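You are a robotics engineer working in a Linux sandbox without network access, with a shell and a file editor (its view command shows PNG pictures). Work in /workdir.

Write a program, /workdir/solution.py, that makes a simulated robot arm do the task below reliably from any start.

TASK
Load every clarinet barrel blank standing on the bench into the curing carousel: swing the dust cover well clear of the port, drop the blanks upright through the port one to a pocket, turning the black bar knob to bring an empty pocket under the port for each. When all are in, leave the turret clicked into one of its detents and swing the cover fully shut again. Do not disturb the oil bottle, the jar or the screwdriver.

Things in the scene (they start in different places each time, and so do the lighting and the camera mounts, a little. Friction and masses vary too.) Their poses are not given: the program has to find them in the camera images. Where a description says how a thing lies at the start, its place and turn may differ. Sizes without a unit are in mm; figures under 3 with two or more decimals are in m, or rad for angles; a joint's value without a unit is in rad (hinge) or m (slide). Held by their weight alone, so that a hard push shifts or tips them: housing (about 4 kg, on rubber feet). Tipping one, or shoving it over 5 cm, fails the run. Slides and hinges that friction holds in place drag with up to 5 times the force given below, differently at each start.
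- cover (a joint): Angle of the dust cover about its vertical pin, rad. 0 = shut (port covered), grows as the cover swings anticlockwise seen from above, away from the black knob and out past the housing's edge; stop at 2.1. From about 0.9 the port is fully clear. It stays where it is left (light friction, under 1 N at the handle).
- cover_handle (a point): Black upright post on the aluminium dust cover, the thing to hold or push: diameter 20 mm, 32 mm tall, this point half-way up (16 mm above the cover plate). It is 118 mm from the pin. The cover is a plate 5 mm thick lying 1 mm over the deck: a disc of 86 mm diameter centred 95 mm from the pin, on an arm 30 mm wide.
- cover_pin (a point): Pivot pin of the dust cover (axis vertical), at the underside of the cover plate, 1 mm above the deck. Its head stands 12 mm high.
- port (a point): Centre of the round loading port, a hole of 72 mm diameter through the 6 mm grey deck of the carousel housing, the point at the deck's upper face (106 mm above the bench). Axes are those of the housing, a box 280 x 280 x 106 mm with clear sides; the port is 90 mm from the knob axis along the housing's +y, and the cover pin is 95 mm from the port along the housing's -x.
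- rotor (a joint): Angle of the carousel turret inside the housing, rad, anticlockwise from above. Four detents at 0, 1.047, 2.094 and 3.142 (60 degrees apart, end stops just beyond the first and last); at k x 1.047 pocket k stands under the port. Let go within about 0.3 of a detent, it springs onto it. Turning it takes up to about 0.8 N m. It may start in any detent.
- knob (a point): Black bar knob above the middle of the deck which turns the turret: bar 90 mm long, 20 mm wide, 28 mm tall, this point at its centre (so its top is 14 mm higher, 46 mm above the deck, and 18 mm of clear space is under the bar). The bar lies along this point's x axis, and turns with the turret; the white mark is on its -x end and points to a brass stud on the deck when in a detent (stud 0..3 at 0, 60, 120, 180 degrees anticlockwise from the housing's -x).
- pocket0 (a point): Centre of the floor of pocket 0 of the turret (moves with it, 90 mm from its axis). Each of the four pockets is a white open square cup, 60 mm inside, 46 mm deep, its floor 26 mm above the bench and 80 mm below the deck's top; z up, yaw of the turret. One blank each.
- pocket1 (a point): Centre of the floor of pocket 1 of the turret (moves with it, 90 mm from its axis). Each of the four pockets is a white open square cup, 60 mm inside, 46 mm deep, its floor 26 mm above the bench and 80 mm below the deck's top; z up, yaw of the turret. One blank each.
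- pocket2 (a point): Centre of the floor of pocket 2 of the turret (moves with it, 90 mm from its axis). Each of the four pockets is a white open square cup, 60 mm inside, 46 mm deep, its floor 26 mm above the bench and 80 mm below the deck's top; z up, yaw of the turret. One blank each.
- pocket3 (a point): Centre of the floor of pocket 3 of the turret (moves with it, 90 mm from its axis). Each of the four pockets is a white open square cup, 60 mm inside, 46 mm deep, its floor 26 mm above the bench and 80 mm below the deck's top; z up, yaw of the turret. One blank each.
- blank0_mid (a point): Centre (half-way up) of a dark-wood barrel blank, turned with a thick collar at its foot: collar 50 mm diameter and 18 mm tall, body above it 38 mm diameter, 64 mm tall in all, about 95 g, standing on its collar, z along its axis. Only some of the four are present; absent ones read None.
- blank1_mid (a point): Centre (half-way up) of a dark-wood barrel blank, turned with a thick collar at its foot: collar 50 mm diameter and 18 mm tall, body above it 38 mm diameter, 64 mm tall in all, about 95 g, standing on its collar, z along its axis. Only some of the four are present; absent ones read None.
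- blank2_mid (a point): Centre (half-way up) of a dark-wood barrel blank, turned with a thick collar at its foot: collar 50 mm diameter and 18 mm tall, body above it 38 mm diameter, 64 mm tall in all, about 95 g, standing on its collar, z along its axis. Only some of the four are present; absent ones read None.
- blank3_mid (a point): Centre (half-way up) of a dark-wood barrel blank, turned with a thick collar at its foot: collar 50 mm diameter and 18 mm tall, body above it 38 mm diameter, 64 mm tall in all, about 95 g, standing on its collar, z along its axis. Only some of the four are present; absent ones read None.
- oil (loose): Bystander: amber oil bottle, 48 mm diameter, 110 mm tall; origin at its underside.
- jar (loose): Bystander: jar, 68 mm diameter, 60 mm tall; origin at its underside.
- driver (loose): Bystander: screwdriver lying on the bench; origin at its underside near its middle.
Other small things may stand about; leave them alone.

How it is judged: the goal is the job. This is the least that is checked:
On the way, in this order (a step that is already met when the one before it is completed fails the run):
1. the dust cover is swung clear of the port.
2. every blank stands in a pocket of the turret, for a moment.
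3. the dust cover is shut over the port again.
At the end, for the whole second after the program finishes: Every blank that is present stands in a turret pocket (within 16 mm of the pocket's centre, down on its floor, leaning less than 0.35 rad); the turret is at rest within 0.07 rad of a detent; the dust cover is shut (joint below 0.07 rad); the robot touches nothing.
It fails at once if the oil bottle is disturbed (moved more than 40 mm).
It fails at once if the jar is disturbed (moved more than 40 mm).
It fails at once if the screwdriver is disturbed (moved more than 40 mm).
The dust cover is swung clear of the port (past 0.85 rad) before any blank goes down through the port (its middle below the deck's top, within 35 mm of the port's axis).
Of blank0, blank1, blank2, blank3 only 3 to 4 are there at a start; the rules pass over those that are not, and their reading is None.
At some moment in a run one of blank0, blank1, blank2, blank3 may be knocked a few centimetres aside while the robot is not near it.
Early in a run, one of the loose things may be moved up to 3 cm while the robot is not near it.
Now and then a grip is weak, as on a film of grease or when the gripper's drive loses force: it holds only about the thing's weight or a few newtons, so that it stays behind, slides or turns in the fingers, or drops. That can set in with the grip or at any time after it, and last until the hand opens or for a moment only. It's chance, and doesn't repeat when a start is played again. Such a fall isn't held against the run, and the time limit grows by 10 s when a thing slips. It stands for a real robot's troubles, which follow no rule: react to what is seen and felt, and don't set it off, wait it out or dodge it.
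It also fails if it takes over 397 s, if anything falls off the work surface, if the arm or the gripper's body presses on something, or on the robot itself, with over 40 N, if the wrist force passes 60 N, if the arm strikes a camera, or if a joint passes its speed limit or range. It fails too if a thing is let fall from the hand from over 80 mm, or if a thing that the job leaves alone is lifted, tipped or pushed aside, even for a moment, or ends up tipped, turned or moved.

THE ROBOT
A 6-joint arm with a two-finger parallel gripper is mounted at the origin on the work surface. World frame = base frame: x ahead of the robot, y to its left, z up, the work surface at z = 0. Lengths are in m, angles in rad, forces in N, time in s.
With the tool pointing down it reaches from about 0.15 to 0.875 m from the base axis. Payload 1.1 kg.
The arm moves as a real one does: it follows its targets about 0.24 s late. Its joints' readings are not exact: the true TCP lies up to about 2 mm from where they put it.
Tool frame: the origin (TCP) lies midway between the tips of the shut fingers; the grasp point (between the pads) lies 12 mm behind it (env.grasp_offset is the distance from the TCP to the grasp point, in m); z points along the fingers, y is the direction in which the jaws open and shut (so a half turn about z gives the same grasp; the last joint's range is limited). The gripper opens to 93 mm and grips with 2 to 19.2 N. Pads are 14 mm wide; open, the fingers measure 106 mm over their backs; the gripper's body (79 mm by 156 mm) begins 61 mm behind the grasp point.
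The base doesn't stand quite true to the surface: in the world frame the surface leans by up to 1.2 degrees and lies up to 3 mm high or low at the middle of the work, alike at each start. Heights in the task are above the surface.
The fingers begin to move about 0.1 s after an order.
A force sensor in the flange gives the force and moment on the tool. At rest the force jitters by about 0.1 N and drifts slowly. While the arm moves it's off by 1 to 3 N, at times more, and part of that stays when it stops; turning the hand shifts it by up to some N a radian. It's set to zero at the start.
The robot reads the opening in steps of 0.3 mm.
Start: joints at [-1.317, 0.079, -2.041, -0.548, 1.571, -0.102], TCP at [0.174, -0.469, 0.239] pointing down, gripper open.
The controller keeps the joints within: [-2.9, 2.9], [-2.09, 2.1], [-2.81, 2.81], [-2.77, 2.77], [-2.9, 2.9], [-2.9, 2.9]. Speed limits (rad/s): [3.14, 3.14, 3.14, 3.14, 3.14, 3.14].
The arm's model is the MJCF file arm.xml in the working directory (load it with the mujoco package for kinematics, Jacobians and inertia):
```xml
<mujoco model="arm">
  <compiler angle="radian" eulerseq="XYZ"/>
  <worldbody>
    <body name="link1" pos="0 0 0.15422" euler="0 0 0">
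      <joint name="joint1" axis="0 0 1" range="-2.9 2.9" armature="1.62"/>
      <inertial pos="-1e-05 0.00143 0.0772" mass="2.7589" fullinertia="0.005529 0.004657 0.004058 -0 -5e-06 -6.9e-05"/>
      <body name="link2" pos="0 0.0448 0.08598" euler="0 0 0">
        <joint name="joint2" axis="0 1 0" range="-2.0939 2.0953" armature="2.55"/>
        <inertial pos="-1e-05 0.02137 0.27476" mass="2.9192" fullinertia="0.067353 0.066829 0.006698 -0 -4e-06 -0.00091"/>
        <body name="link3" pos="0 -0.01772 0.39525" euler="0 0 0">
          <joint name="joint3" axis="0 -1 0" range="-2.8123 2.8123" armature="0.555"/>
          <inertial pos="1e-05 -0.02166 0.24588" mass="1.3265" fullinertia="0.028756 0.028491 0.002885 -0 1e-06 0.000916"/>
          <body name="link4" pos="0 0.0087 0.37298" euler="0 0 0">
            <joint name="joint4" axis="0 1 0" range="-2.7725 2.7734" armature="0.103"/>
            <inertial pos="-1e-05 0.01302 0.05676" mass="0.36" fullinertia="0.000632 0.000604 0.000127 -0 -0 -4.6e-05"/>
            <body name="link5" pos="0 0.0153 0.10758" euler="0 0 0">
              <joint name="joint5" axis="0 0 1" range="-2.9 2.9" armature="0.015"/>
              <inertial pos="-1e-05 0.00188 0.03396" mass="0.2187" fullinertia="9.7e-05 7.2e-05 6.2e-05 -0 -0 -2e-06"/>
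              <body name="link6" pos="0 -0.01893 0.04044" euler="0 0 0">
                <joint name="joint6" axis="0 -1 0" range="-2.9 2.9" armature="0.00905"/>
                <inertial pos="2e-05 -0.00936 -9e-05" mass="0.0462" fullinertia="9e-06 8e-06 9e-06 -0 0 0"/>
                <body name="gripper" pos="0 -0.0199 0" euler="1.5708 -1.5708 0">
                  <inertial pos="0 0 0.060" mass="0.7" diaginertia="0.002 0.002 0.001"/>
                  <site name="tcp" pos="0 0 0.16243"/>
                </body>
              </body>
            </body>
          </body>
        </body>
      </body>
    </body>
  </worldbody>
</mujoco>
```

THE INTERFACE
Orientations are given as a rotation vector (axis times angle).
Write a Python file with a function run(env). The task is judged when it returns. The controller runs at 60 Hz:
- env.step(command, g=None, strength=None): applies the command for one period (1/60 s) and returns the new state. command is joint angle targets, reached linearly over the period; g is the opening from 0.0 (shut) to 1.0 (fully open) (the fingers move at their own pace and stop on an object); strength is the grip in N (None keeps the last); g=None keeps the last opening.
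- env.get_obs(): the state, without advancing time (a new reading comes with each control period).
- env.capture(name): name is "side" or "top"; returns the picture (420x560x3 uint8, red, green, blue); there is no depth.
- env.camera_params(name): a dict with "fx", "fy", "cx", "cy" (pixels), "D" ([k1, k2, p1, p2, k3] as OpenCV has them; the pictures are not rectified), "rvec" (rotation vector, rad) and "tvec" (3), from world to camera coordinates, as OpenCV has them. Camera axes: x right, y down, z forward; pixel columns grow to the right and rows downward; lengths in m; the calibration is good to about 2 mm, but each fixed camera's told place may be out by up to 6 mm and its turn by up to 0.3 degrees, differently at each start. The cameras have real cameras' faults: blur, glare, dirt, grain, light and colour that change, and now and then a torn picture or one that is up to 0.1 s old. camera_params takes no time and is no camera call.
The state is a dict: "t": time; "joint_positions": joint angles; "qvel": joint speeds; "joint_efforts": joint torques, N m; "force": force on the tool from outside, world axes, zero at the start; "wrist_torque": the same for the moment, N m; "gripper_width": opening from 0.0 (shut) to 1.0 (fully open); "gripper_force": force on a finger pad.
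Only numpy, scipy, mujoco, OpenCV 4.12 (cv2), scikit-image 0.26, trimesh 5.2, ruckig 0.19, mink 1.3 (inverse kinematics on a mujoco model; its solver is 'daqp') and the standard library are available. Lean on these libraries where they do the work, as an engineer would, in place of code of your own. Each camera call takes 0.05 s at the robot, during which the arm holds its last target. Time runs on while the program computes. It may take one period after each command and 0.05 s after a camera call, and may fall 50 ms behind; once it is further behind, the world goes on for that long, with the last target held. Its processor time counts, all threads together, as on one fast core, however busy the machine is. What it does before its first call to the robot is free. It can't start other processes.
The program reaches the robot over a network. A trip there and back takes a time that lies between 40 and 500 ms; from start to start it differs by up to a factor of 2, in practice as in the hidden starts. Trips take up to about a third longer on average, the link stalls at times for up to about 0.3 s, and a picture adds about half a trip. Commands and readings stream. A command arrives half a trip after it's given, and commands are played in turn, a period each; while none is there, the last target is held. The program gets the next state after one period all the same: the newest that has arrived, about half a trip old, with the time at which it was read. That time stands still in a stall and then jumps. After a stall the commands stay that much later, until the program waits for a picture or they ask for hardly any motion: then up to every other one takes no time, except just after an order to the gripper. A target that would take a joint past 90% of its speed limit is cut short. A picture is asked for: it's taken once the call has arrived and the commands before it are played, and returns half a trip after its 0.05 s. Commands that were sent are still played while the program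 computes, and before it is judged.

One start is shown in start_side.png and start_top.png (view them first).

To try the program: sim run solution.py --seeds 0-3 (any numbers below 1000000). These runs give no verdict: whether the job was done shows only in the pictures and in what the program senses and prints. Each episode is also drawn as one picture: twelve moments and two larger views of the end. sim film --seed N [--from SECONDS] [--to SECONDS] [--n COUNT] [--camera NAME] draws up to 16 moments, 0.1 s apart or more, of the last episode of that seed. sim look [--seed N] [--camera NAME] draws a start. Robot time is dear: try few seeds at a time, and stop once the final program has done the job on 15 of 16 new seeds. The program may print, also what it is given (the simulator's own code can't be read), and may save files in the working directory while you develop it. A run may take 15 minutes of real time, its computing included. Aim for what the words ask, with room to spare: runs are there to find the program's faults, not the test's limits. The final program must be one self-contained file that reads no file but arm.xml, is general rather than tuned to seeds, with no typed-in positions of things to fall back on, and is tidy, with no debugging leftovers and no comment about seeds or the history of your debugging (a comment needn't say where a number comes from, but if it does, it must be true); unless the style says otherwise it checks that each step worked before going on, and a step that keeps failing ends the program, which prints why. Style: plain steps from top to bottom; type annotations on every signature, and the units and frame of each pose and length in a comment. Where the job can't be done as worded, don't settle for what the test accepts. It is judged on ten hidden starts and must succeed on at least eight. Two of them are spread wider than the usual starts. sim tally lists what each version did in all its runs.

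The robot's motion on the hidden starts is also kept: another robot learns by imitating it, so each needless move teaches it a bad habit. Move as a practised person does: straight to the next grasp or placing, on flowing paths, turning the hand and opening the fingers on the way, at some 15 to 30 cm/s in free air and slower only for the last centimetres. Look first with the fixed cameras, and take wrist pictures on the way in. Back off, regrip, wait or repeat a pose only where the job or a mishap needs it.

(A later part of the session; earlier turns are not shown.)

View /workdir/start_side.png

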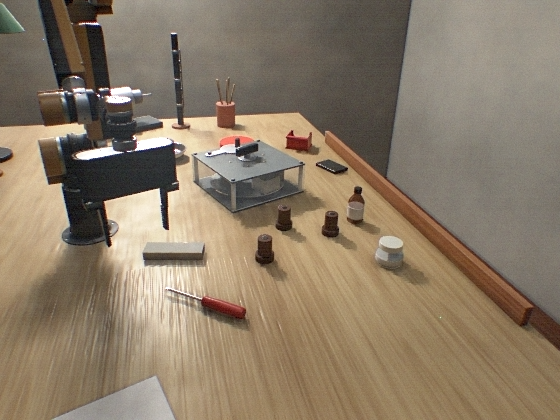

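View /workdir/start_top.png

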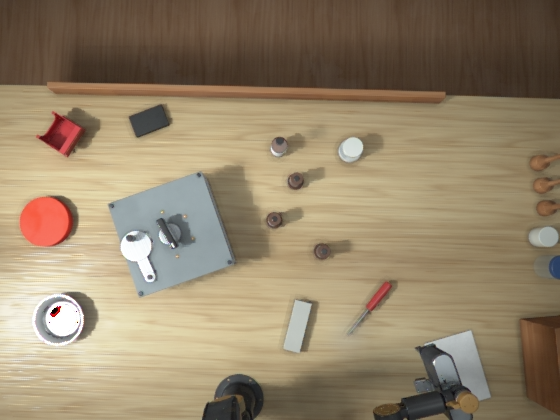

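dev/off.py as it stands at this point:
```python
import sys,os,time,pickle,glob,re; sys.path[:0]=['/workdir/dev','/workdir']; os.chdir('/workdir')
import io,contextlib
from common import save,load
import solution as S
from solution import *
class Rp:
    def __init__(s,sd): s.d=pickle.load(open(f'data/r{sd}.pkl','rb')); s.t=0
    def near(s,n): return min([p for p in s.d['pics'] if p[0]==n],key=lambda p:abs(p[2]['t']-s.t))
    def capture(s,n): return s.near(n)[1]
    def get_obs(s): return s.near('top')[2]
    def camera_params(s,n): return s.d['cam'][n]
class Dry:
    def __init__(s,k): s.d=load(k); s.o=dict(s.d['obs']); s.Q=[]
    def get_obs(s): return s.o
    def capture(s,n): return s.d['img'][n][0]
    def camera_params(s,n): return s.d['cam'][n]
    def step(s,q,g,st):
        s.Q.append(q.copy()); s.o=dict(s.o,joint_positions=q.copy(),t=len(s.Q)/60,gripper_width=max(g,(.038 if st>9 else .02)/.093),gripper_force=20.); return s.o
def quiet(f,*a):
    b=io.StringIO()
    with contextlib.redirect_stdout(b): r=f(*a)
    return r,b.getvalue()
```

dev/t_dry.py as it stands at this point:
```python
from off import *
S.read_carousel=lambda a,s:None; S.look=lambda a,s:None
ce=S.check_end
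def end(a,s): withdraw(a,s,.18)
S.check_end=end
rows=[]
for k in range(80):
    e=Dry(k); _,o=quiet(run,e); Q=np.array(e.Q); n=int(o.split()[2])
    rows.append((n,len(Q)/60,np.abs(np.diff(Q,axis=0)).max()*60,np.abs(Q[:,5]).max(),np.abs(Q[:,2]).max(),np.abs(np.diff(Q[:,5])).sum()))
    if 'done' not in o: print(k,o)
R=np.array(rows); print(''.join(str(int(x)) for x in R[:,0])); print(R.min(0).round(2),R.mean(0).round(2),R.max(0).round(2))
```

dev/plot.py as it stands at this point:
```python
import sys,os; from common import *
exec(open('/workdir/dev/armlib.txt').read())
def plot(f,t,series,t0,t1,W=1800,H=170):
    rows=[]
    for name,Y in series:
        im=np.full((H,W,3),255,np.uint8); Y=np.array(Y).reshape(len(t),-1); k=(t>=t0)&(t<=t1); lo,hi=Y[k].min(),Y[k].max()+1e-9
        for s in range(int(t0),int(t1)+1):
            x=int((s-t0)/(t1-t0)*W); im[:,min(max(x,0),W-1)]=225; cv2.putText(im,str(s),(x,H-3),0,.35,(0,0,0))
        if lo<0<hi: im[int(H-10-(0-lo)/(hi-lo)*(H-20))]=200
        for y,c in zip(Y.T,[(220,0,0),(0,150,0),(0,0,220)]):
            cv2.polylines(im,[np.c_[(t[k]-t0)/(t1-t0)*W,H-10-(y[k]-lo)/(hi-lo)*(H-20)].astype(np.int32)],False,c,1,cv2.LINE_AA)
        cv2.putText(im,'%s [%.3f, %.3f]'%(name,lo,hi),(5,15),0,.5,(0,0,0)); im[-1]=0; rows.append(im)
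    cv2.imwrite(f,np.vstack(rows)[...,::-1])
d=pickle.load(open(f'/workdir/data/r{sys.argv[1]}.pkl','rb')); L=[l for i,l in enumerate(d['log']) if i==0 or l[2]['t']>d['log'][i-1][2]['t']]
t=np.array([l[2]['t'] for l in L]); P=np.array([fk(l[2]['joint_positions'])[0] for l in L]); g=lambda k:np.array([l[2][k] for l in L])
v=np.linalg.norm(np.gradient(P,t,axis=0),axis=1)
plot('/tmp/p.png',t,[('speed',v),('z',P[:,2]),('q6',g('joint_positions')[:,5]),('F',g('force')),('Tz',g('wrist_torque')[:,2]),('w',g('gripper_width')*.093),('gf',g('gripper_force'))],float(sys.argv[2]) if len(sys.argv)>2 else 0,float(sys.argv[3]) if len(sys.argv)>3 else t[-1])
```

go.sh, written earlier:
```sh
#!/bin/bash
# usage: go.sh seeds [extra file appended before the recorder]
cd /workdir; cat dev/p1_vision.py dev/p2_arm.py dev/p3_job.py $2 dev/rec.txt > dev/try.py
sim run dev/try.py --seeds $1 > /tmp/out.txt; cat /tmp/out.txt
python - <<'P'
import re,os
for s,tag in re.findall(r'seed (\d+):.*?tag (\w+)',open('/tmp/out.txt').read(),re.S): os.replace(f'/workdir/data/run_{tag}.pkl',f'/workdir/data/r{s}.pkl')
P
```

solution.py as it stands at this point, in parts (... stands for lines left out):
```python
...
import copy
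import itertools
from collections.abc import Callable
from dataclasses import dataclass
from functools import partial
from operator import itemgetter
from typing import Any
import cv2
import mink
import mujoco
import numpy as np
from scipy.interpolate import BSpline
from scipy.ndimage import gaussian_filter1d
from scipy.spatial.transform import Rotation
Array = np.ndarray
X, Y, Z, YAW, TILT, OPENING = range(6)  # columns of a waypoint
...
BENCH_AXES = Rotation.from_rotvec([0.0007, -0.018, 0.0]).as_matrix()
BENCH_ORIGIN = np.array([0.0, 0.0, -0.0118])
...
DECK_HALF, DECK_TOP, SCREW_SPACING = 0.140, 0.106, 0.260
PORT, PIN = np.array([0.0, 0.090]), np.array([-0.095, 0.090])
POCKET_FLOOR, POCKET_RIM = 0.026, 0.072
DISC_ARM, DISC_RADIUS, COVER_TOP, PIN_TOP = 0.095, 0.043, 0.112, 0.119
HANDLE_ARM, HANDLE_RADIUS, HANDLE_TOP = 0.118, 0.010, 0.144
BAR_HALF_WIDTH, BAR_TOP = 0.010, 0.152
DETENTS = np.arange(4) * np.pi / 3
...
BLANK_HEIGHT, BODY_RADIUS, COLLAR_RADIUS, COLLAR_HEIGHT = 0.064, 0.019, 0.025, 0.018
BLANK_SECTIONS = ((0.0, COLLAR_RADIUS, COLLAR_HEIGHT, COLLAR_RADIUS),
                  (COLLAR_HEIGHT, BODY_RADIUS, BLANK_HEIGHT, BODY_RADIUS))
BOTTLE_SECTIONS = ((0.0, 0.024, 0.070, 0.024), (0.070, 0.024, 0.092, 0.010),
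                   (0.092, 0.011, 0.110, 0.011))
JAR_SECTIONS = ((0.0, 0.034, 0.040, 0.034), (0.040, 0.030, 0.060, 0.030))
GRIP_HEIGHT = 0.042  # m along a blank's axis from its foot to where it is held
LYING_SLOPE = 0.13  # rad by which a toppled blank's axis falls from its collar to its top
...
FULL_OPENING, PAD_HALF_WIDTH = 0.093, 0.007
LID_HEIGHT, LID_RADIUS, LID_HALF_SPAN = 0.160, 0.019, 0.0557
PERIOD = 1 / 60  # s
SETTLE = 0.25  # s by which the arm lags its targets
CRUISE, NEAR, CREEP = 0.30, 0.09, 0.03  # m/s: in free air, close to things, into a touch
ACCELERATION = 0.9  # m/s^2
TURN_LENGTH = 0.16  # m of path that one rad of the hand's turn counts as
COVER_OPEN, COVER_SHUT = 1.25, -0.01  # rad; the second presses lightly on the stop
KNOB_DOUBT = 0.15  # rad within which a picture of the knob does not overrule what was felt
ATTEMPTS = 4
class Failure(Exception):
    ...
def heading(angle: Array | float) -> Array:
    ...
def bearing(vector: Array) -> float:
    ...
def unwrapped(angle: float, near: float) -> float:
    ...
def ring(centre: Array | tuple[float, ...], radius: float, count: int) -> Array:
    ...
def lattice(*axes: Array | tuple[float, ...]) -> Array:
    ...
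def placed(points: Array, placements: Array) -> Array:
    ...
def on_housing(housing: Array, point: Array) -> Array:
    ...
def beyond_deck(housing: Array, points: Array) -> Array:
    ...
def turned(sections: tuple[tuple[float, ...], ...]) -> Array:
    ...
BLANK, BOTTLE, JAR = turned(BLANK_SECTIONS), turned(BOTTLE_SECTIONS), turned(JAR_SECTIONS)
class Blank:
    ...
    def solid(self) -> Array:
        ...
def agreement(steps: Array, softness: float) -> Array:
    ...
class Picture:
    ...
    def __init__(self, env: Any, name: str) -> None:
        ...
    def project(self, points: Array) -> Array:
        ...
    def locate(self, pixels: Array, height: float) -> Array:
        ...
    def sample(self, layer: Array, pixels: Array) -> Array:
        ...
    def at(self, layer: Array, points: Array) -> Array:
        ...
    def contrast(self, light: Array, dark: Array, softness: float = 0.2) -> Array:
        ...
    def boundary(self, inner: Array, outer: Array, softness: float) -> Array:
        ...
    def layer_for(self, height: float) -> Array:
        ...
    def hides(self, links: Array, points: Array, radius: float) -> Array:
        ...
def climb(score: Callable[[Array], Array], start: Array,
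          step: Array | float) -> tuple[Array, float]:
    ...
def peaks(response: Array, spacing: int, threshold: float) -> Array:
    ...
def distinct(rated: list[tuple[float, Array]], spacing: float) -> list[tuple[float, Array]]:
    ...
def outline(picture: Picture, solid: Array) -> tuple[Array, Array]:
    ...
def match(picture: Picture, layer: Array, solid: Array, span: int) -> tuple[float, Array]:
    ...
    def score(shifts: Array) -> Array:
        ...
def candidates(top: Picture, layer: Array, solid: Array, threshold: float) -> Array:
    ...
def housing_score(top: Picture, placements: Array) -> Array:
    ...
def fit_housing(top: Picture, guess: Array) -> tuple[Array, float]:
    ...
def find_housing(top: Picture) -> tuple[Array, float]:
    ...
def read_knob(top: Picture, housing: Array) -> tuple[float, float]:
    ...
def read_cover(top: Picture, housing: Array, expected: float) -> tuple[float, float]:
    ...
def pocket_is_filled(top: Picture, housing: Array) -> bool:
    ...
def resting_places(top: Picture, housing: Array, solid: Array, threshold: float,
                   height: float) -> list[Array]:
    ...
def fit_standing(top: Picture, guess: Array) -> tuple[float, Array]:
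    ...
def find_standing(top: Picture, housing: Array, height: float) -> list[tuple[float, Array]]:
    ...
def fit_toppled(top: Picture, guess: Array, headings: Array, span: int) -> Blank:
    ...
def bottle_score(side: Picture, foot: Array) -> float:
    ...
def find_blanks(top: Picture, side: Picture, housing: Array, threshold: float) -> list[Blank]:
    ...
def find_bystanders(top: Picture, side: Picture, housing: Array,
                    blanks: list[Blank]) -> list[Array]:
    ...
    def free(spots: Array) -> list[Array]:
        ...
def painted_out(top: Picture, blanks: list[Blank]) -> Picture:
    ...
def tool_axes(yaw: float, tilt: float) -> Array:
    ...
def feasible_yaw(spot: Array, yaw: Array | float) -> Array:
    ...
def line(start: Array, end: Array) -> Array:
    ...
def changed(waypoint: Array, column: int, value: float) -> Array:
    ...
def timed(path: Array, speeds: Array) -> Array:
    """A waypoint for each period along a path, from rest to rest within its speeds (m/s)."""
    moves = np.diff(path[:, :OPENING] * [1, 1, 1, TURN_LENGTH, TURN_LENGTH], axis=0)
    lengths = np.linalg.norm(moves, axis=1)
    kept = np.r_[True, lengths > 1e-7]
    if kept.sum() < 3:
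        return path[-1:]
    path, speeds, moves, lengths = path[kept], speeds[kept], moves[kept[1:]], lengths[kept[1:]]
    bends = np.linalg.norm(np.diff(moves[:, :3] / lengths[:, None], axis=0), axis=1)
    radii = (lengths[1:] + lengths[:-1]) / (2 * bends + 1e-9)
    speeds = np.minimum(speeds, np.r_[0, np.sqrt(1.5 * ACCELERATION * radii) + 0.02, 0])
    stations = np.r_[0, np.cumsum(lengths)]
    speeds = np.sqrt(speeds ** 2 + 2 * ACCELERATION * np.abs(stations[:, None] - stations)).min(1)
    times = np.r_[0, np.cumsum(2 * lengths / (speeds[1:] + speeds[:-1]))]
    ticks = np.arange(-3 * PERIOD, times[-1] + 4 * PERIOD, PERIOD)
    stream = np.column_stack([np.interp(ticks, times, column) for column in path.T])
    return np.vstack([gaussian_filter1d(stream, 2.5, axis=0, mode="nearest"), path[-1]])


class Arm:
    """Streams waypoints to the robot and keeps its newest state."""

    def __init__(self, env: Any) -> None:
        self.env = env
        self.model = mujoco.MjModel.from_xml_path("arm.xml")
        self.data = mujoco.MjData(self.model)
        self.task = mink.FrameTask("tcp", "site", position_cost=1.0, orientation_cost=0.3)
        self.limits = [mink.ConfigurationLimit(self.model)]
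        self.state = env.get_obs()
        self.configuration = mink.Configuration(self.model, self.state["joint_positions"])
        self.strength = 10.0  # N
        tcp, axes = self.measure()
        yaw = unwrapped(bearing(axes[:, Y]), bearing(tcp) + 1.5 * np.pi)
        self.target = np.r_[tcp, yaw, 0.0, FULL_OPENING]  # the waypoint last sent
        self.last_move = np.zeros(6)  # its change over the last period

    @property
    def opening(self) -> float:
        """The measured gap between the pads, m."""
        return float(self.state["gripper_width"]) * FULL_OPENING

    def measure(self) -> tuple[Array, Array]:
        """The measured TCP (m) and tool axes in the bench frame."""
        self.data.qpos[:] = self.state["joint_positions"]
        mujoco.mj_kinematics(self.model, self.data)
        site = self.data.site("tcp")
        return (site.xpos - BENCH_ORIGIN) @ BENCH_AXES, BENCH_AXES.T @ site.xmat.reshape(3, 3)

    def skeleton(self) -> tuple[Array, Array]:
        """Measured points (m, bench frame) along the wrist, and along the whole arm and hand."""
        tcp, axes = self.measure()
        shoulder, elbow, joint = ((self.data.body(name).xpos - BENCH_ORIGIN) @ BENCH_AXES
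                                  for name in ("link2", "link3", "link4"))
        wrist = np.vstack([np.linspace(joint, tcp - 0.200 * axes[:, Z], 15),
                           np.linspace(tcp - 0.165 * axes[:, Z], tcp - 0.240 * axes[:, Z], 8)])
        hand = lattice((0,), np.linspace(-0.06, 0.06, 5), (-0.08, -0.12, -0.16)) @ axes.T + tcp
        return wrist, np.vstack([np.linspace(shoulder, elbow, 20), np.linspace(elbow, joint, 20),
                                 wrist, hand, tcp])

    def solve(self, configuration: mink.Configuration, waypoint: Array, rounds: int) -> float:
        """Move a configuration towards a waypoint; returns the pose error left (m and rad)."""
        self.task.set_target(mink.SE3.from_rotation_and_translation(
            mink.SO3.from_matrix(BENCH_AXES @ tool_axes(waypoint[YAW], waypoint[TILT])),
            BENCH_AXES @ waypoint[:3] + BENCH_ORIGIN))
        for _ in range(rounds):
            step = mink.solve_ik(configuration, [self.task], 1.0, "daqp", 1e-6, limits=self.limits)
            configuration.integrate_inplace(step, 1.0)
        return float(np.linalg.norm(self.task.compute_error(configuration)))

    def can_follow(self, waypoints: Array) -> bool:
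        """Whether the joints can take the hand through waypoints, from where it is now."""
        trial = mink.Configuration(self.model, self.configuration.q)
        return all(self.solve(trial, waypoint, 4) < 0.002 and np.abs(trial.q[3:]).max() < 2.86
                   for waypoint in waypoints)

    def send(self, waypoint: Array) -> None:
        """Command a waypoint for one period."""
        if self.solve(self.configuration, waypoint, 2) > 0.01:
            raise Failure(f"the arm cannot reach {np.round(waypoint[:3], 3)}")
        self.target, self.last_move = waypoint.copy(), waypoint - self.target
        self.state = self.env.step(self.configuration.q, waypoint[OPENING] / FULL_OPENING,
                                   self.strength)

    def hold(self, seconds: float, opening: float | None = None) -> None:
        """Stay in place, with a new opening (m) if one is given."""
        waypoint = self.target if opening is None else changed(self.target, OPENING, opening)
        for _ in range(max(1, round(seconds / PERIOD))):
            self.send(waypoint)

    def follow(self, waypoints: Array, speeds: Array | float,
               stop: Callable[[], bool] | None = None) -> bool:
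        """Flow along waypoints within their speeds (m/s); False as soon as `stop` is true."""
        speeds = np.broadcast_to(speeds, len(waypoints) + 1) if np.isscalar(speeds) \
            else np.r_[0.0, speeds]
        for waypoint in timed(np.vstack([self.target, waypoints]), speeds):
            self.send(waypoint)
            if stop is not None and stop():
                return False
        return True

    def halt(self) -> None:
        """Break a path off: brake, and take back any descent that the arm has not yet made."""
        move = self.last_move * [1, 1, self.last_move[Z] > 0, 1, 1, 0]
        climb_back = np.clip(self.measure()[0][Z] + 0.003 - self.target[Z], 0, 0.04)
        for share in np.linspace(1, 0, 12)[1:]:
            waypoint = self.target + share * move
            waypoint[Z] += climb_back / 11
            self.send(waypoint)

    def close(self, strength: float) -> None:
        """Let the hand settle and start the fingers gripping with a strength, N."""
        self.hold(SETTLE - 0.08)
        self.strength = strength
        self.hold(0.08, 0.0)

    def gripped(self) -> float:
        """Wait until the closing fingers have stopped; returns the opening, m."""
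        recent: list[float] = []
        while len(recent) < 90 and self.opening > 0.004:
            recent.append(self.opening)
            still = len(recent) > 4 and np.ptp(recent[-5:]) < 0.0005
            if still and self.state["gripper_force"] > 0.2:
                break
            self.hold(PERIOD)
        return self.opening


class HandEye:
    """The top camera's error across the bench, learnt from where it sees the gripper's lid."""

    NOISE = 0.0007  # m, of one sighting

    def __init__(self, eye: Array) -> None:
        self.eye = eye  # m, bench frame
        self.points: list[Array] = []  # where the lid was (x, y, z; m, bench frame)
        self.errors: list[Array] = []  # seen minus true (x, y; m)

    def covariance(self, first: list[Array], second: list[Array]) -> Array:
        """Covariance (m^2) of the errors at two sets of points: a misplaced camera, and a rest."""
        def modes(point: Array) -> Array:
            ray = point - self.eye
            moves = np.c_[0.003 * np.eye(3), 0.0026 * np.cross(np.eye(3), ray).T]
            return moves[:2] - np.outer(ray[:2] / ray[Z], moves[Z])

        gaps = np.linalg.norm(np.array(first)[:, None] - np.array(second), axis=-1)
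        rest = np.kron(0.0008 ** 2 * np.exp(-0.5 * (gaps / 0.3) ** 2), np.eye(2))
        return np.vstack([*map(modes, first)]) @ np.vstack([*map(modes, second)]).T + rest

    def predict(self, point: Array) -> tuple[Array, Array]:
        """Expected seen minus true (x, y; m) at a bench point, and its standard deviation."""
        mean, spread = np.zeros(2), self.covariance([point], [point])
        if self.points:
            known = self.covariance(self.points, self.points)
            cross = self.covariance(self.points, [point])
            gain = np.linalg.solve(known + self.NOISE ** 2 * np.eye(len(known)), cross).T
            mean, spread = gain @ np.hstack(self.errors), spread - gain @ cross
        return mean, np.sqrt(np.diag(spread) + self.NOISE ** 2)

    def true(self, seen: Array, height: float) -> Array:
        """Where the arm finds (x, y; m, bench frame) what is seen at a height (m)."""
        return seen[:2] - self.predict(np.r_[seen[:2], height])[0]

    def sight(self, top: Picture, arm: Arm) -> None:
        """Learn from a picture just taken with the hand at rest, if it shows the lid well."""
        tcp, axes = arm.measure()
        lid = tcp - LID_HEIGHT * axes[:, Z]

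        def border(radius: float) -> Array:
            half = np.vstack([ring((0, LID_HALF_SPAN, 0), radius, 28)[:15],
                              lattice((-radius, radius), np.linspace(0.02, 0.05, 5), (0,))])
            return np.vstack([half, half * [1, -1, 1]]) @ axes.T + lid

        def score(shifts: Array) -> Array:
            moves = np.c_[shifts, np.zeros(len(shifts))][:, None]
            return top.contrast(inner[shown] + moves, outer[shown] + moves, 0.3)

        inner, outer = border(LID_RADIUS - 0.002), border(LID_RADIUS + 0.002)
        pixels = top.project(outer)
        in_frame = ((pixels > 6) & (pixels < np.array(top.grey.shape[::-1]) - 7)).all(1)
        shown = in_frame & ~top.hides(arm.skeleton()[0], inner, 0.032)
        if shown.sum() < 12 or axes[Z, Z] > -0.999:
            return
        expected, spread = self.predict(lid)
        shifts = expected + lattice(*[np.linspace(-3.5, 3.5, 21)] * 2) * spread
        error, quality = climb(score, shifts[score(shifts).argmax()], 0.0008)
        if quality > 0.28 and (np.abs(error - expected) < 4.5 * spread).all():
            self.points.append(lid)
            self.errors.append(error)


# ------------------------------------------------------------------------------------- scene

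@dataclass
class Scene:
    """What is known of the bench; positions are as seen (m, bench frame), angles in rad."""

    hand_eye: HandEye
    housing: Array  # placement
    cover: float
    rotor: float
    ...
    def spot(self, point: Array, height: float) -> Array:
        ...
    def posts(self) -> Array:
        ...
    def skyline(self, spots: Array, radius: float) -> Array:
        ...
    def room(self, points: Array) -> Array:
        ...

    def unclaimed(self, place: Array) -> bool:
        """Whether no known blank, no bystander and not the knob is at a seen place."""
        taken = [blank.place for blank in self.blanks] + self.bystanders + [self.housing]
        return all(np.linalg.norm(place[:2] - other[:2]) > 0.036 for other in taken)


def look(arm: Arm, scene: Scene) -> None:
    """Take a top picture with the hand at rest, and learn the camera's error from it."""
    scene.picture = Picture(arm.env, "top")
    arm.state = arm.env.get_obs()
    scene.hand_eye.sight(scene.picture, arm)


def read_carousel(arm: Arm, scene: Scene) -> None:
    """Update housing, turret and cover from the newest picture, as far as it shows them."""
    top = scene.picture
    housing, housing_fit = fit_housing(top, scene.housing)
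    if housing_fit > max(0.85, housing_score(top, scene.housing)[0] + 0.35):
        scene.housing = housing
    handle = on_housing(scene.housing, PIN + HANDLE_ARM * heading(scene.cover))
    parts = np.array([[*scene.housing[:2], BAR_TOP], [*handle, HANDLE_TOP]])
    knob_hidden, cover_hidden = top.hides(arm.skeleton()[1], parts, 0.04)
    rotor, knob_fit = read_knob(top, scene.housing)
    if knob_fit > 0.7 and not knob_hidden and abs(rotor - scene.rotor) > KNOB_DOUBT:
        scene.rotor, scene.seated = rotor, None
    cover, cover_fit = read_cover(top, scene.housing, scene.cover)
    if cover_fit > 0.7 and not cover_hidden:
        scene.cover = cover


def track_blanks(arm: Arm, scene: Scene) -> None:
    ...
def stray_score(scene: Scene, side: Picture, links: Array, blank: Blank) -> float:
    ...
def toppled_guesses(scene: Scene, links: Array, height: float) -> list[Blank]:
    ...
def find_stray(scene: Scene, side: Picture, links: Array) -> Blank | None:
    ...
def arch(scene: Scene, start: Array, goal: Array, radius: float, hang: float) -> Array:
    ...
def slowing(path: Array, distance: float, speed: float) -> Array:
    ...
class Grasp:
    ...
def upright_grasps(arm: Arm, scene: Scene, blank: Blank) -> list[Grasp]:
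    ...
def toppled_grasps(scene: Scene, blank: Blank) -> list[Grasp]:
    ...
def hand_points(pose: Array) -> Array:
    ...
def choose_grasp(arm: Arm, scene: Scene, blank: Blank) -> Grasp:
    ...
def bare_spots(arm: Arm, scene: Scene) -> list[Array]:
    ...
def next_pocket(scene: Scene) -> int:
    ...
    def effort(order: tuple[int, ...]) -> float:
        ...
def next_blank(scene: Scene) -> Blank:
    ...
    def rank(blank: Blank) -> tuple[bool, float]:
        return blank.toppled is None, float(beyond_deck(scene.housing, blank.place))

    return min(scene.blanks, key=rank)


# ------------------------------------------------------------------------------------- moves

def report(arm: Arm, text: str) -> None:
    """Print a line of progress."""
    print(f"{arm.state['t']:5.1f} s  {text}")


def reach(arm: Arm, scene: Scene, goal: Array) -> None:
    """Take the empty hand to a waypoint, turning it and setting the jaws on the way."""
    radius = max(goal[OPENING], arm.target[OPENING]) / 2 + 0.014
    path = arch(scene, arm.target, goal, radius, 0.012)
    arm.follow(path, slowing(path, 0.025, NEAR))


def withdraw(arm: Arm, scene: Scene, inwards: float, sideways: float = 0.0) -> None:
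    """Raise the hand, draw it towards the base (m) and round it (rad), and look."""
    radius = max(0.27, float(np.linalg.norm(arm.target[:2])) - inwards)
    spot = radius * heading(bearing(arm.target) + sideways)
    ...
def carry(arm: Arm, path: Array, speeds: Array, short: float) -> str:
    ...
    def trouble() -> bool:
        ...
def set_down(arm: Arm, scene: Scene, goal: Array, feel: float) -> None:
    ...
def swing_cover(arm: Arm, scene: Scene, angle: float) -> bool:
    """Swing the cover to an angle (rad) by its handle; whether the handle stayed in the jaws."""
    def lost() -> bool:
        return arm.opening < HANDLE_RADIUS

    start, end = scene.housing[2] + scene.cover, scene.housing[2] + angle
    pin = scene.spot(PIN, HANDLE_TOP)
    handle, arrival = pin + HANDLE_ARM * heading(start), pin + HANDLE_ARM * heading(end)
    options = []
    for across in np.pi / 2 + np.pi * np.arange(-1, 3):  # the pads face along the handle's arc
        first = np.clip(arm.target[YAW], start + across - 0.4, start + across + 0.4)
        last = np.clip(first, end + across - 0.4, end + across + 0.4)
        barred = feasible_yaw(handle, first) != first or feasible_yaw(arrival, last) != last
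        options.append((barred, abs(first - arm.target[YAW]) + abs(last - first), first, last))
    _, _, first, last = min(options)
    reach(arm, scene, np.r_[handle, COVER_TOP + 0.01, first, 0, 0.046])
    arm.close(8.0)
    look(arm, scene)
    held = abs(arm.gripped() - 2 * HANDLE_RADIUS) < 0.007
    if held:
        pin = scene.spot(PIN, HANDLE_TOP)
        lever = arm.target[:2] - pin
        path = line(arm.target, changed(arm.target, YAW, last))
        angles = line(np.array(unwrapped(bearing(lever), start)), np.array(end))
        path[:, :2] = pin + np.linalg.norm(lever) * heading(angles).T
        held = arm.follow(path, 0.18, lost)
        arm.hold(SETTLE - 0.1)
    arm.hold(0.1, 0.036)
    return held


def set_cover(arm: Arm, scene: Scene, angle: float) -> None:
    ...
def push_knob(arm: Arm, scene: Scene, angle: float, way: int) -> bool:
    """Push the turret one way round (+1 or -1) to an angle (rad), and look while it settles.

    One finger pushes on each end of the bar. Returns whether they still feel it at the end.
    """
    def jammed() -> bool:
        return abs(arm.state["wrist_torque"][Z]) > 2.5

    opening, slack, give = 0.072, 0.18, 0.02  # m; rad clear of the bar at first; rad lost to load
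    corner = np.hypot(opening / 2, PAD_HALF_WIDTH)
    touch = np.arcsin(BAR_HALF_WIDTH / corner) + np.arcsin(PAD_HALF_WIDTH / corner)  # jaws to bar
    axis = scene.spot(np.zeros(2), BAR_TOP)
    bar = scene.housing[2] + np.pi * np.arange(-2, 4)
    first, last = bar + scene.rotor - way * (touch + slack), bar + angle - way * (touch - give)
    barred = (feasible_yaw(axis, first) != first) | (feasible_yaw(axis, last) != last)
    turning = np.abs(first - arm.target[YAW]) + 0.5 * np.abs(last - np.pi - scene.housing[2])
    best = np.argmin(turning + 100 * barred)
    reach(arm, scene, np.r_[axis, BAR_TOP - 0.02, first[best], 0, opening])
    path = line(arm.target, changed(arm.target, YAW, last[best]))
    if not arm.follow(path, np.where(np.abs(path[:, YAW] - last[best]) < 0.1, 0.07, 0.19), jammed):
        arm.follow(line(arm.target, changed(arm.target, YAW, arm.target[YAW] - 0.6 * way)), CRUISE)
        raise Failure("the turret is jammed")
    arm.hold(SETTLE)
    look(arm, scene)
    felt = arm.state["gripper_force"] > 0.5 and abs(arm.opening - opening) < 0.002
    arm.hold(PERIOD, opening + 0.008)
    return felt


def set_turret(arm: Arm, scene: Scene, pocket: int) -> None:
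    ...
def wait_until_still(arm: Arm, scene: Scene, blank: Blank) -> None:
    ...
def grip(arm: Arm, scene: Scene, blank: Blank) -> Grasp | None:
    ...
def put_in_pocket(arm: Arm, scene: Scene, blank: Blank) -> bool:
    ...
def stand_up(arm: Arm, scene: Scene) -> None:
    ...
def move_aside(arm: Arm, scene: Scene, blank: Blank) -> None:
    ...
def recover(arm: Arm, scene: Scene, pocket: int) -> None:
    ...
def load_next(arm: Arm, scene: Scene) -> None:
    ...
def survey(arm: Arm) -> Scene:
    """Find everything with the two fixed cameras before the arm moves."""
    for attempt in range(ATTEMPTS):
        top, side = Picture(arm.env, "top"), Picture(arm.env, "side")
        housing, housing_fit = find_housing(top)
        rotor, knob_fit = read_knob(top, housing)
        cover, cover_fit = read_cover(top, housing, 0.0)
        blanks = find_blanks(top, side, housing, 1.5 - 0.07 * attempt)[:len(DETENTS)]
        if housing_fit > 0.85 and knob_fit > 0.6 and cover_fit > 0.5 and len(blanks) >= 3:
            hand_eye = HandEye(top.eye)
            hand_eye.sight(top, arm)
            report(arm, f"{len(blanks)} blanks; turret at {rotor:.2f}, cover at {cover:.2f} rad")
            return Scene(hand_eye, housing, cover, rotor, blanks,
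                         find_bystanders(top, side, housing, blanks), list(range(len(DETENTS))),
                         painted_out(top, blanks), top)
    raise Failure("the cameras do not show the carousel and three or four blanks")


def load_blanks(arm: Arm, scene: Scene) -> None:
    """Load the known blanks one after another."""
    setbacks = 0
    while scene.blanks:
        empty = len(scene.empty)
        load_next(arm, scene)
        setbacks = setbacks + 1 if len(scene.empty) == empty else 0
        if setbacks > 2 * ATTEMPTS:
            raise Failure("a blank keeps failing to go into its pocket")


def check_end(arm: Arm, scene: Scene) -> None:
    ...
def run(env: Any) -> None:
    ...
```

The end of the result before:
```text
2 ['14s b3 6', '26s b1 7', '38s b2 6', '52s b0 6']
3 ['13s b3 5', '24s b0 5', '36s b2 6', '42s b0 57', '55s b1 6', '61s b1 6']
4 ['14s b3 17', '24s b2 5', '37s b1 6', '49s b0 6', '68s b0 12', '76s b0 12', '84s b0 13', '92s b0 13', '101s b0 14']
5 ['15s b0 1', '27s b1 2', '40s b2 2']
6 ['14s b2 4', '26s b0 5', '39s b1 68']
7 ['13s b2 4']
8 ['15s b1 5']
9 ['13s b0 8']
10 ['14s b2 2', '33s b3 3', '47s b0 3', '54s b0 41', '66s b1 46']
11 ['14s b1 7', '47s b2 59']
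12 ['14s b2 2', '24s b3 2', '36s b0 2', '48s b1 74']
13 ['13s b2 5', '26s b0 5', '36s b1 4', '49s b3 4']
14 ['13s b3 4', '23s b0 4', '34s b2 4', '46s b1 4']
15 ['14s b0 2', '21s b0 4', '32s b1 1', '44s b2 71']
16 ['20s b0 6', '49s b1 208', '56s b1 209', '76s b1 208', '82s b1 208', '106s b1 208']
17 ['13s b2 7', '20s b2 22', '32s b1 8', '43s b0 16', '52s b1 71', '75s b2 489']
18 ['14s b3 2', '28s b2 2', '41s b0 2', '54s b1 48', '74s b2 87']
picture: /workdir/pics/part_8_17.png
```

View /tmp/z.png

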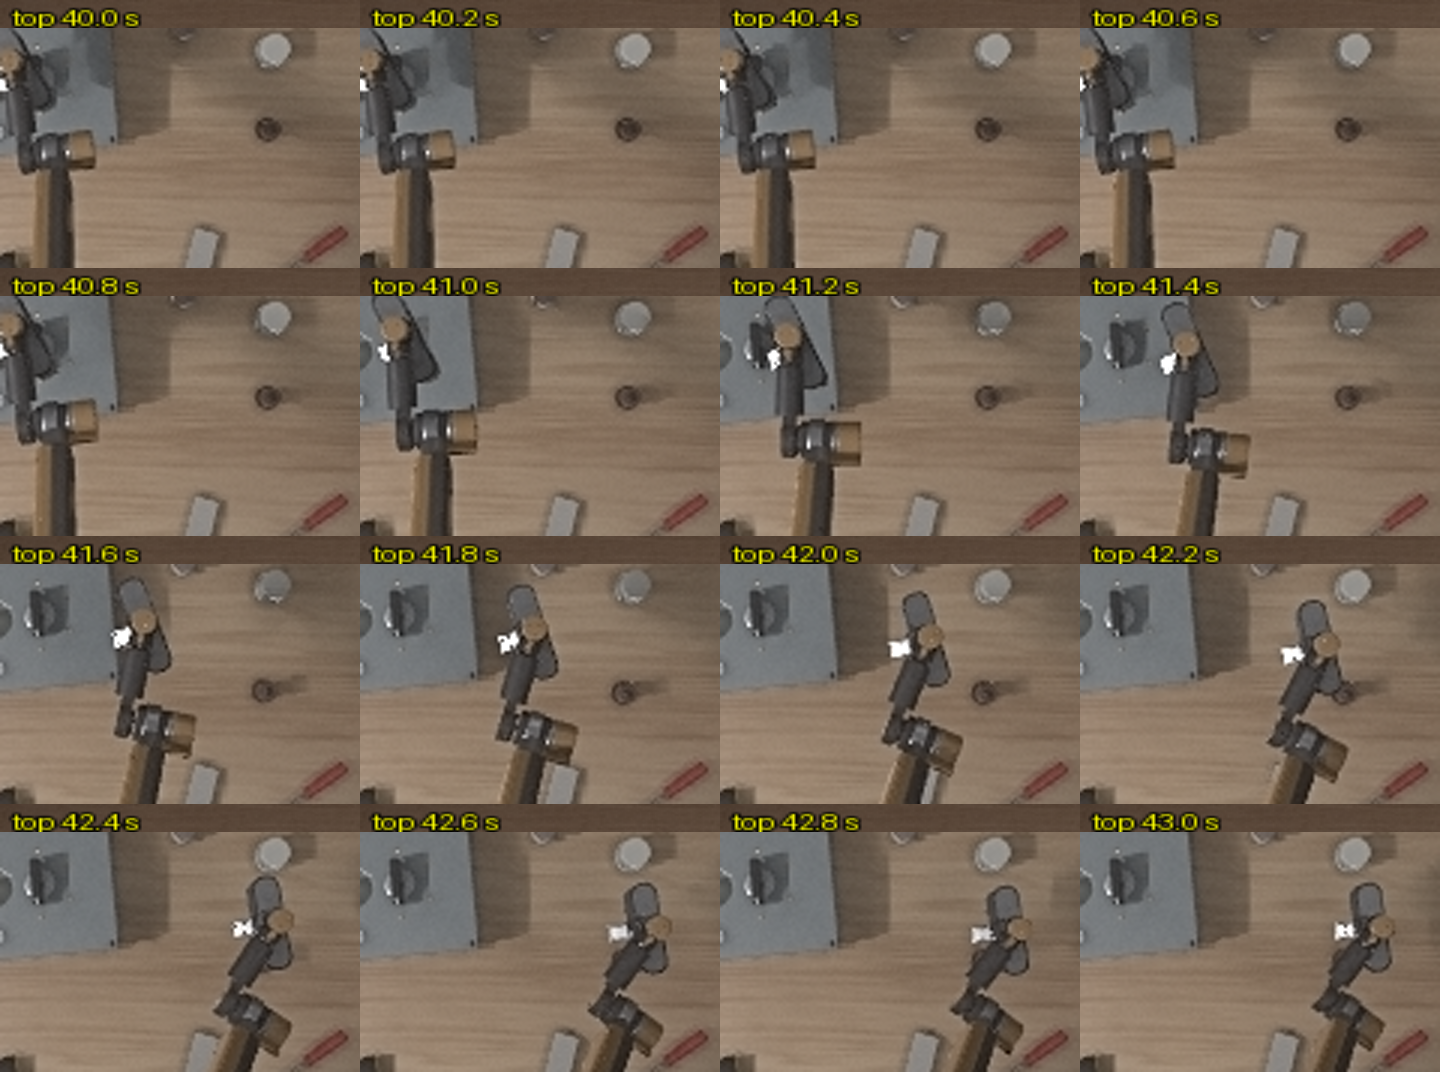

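```bash
cd /workdir && python - <<'P'
s=open('solution.py').read()
def rep(a,b):
    global s
    assert s.count(a)==1,(s.count(a),a); s=s.replace(a,b)
rep('''    housing: Array  # placement
''','''    housing: Array  # placement
    housing_fit: float  # score of the picture that this placement comes from
''')
rep('''def look(arm: Arm, scene: Scene) -> None:
    """Take a top picture with the hand at rest, and learn the camera's error from it."""
    scene.picture = Picture(arm.env, "top")
    arm.state = arm.env.get_obs()
    scene.hand_eye.sight(scene.picture, arm)
''','''def glance(arm: Arm, scene: Scene) -> None:
    """Take a top picture, and follow the housing if it has been moved or shows better now."""
    top = scene.picture = Picture(arm.env, "top")
    arm.state = arm.env.get_obs()
    guess, unmoved_fit = scene.housing, housing_score(top, scene.housing)[0]
    if unmoved_fit < 1.0:
        guesses = guess + lattice(*[np.linspace(-0.04, 0.04, 33)] * 2, (0,))
        guess = guesses[housing_score(top, guesses).argmax()]
    housing, fit = fit_housing(top, guess)
    if fit > max(0.85, min(unmoved_fit + 0.35, scene.housing_fit - 0.05)):
        shift = np.linalg.norm(housing[:2] - scene.housing[:2])
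        if shift > 0.005:
            report(arm, f"the housing has been moved by {1000 * shift:.0f} mm")
        scene.housing, scene.housing_fit = housing, fit


def look(arm: Arm, scene: Scene) -> None:
    """Glance with the hand at rest, and learn the camera's error from the picture too."""
    glance(arm, scene)
    scene.hand_eye.sight(scene.picture, arm)
''')
rep('''    """Update housing, turret and cover from the newest picture, as far as it shows them."""
    top = scene.picture
    housing, housing_fit = fit_housing(top, scene.housing)
    if housing_fit > max(0.85, housing_score(top, scene.housing)[0] + 0.35):
        scene.housing = housing
''','''    """Update turret and cover from the newest picture, as far as it shows them."""
    top = scene.picture
''')
rep('''            return Scene(hand_eye, housing, cover, rotor, blanks,
''','''            return Scene(hand_eye, housing, housing_fit, cover, rotor, blanks,
''')
rep('''def report(arm: Arm, text: str) -> None:
    """Print a line of progress."""
    print(f"{arm.state['t']:5.1f} s  {text}")


''','')
rep('''class HandEye:''','''def report(arm: Arm, text: str) -> None:
    """Print a line of progress."""
    print(f"{arm.state['t']:5.1f} s  {text}")


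class HandEye:''')
rep('''def reach(arm: Arm, scene: Scene, goal: Array) -> None:
    """Take the empty hand to a waypoint, turning it and setting the jaws on the way."""
    radius = max(goal[OPENING], arm.target[OPENING]) / 2 + 0.014
    path = arch(scene, arm.target, goal, radius, 0.012)
    arm.follow(path, slowing(path, 0.025, NEAR))
''','''def reach(arm: Arm, scene: Scene, goal: Array, slow: float = 0.025) -> None:
    """Take the empty hand to a waypoint, turning and opening on the way; slowly at the end (m)."""
    radius = max(goal[OPENING], arm.target[OPENING]) / 2 + 0.014
    path = arch(scene, arm.target, goal, radius, 0.012)
    arm.follow(path, slowing(path, slow, NEAR))


def reach_control(arm: Arm, scene: Scene, goal: Array) -> None:
    """Take the empty hand to the cover's handle or the knob, at a waypoint of the housing frame.

    Coming from beyond the deck, it glances from just above, as the housing may have been moved.
    """
    def on_bench(height: float) -> Array:
        return np.r_[scene.spot(goal[:2], BAR_TOP), height, scene.housing[2] + goal[YAW], goal[TILT:]]

    if beyond_deck(scene.housing, arm.target) > 0:
        reach(arm, scene, on_bench(BAR_TOP + 0.013), slow=0.0)
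        glance(arm, scene)
    reach(arm, scene, on_bench(goal[Z]))
''')
rep('''    reach(arm, scene, np.r_[handle, COVER_TOP + 0.01, first, 0, 0.046])
''','''    reach_control(arm, scene, np.r_[PIN + HANDLE_ARM * heading(scene.cover), COVER_TOP + 0.01,
                                    first - scene.housing[2], 0, 0.046])
''')
rep('''        angles = line(np.array(unwrapped(bearing(lever), start)), np.array(end))
''','''        angles = line(np.array(unwrapped(bearing(lever), start)), scene.housing[2] + angle)
''')
rep('''    reach(arm, scene, np.r_[axis, BAR_TOP - 0.02, first[best], 0, opening])
    path = line(arm.target, changed(arm.target, YAW, last[best]))
    if not arm.follow(path, np.where(np.abs(path[:, YAW] - last[best]) < 0.1, 0.07, 0.19), jammed):
''','''    reach_control(arm, scene, np.r_[0, 0, BAR_TOP - 0.02, first[best] - scene.housing[2], 0, opening])
    end = arm.target[YAW] + last[best] - first[best]
    path = line(arm.target, changed(arm.target, YAW, end))
    if not arm.follow(path, np.where(np.abs(path[:, YAW] - end) < 0.1, 0.07, 0.19), jammed):
''')
rep("if setbacks > 2 * ATTEMPTS:","if setbacks > 3 * ATTEMPTS:")
rep('''    reach_control(arm, scene, np.r_[0, 0, BAR_TOP - 0.02, first[best] - scene.housing[2], 0, opening])
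''','''    reach_control(arm, scene,
                  np.r_[0, 0, BAR_TOP - 0.02, first[best] - scene.housing[2], 0, opening])
''')
rep('''        return np.r_[scene.spot(goal[:2], BAR_TOP), height, scene.housing[2] + goal[YAW], goal[TILT:]]
''','''        yaw = scene.housing[2] + goal[YAW]
        return np.r_[scene.spot(goal[:2], BAR_TOP), height, yaw, 0, goal[OPENING]]
''')
open('solution.py','w').write(s)
P
awk 'length>100{print FILENAME": "FNR": "length}' solution.py
cd dev; cat > t_gl.py <<'P'
from off import *
rng=np.random.default_rng(0); bad=0;E=[];T=[]
for sd in range(2,19):
    e=Rp(sd); arm=Arm(e); sc,o=quiet(survey,arm); H=sc.housing.copy(); f0=sc.housing_fit; drift=[]
    for p in e.d['pics'][2:]:
        if p[0]!='top': continue
        e.t=p[2]['t']; _,o=quiet(glance,arm,sc); drift.append(np.abs(sc.housing-H))
        if o: print(sd,o.strip())
    print(sd,'drift',np.max(drift,0).round(4),end='; ')
    if sd==16: continue
    for p in e.d['pics'][2:4]:
      for i in range(4):
        e.t=p[2]['t']; sc.housing=H+np.r_[rng.uniform(.004,.03)*heading(rng.uniform(0,7)),0]; sc.housing_fit=f0; d0=np.linalg.norm(sc.housing-H); t=time.process_time(); quiet(glance,arm,sc); T.append(time.process_time()-t); E.append(np.r_[np.linalg.norm((sc.housing-H)[:2]),abs(sc.housing-H)[2]])
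        if E[-1][0]>.003: print('\nMISS',sd,e.t,d0,E[-1])
print(np.percentile(E,[50,90,100],axis=0),np.mean(T))
P
python t_gl.py; python t_dry.py | tail -2
```

```text
2 drift [0.0002 0.0005 0.0013]; 3 drift [0.0007 0.0005 0.0038]; 
MISS 3 4.9167 0.004736311449782015 [0.00473631 0.        ]
4 drift [0.     0.     0.0025]; 5 drift [0.     0.0003 0.    ]; 6 drift [0.0005 0.001  0.0025]; 7 drift [0.0002 0.0005 0.0012]; 
MISS 7 10.65 0.004382363929099553 [0.00438236 0.        ]
8 drift [0.0008 0.001  0.0025]; 9 drift [0.0005 0.0005 0.0113]; 10 drift [0.0002 0.0003 0.0012]; 11 drift [0.0002 0.0003 0.    ]; 
MISS 11 5.2417 0.014569268755451285 [0.01456927 0.        ]

MISS 11 5.2417 0.005119739102773315 [0.00511974 0.        ]

MISS 11 5.2417 0.01479998497165185 [0.01479998 0.        ]

MISS 11 5.2417 0.004258818580989569 [0.00425882 0.        ]
12 drift [0.0005 0.0005 0.0013]; 13 drift [0.0002 0.0005 0.0037]; 14 drift [0.0002 0.0008 0.0025]; 
MISS 14 5.2333 0.0041666309492721 [0.00416663 0.        ]
15 drift [0.001  0.0005 0.0038]; 16 5.3 s  the housing has been moved by 30 mm
16 16.5 s  the housing has been moved by 36 mm
16 drift [0.033  0.03   0.0513]; 17 drift [0.0007 0.001  0.0025]; 18 drift [0.0002 0.     0.0013]; [[0.0010041  0.0025    ]
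 [0.00259589 0.00625   ]
 [0.01479998 0.01875   ]] 0.014605070492187535
33444333344344434343443333443344443344433444444343344344443344344444343333344333
[ 3.   39.4   1.58  1.56  2.24 12.23] [ 3.55 47.78  1.9   2.3   2.38 19.41] [ 4.   56.77  1.97  2.72  2.49 26.83]
```

```bash
cd /workdir && sed -i 's/if fit > max(0.85, min(unmoved_fit/if fit > max(0.7, min(unmoved_fit/; s/angles = line(np.array(unwrapped(bearing(lever), start)), scene.housing\[2\] + angle)/angles = np.linspace(unwrapped(bearing(lever), start), scene.housing[2] + angle, 41)[1:]/' solution.py && cd dev && python t_gl.py | grep -c "moved by"; python t_gl.py | grep "MISS 11"; cd ..; dev/go.sh 16; cd dev; python plot.py 16 0 20
```

View /tmp/p.png

```text
2
MISS 11 5.2417 0.004258818580989569 [0.00425882 0.        ]
seed 16: ran (64.79 s, 0.33 s of it while the program computed)
  peaks (forces smoothed over 0.04 s; joint_speed as a share of its limit): {'wrist_N': 9.59, 'joint_speed': 0.62}
  printed:
      0.0 s  4 blanks; turret at 2.96, cover at 0.25 rad
      4.7 s  the housing has been moved by 28 mm
      8.1 s  cover swung to 1.25 rad
     19.5 s  pocket 3 loaded
     30.5 s  pocket 2 loaded
     43.3 s  pocket 1 loaded
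     56.1 s  pocket 0 loaded
     60.6 s  cover swung to -0.01 rad
     62.8 s  cover at 0.010 rad, turret in detent 0, 0 blanks left on the bench
     62.8 s  done
    tag 66a99a16
seed 16 drawn, picture: /workdir/pics/film_101_16.png
1 run
```

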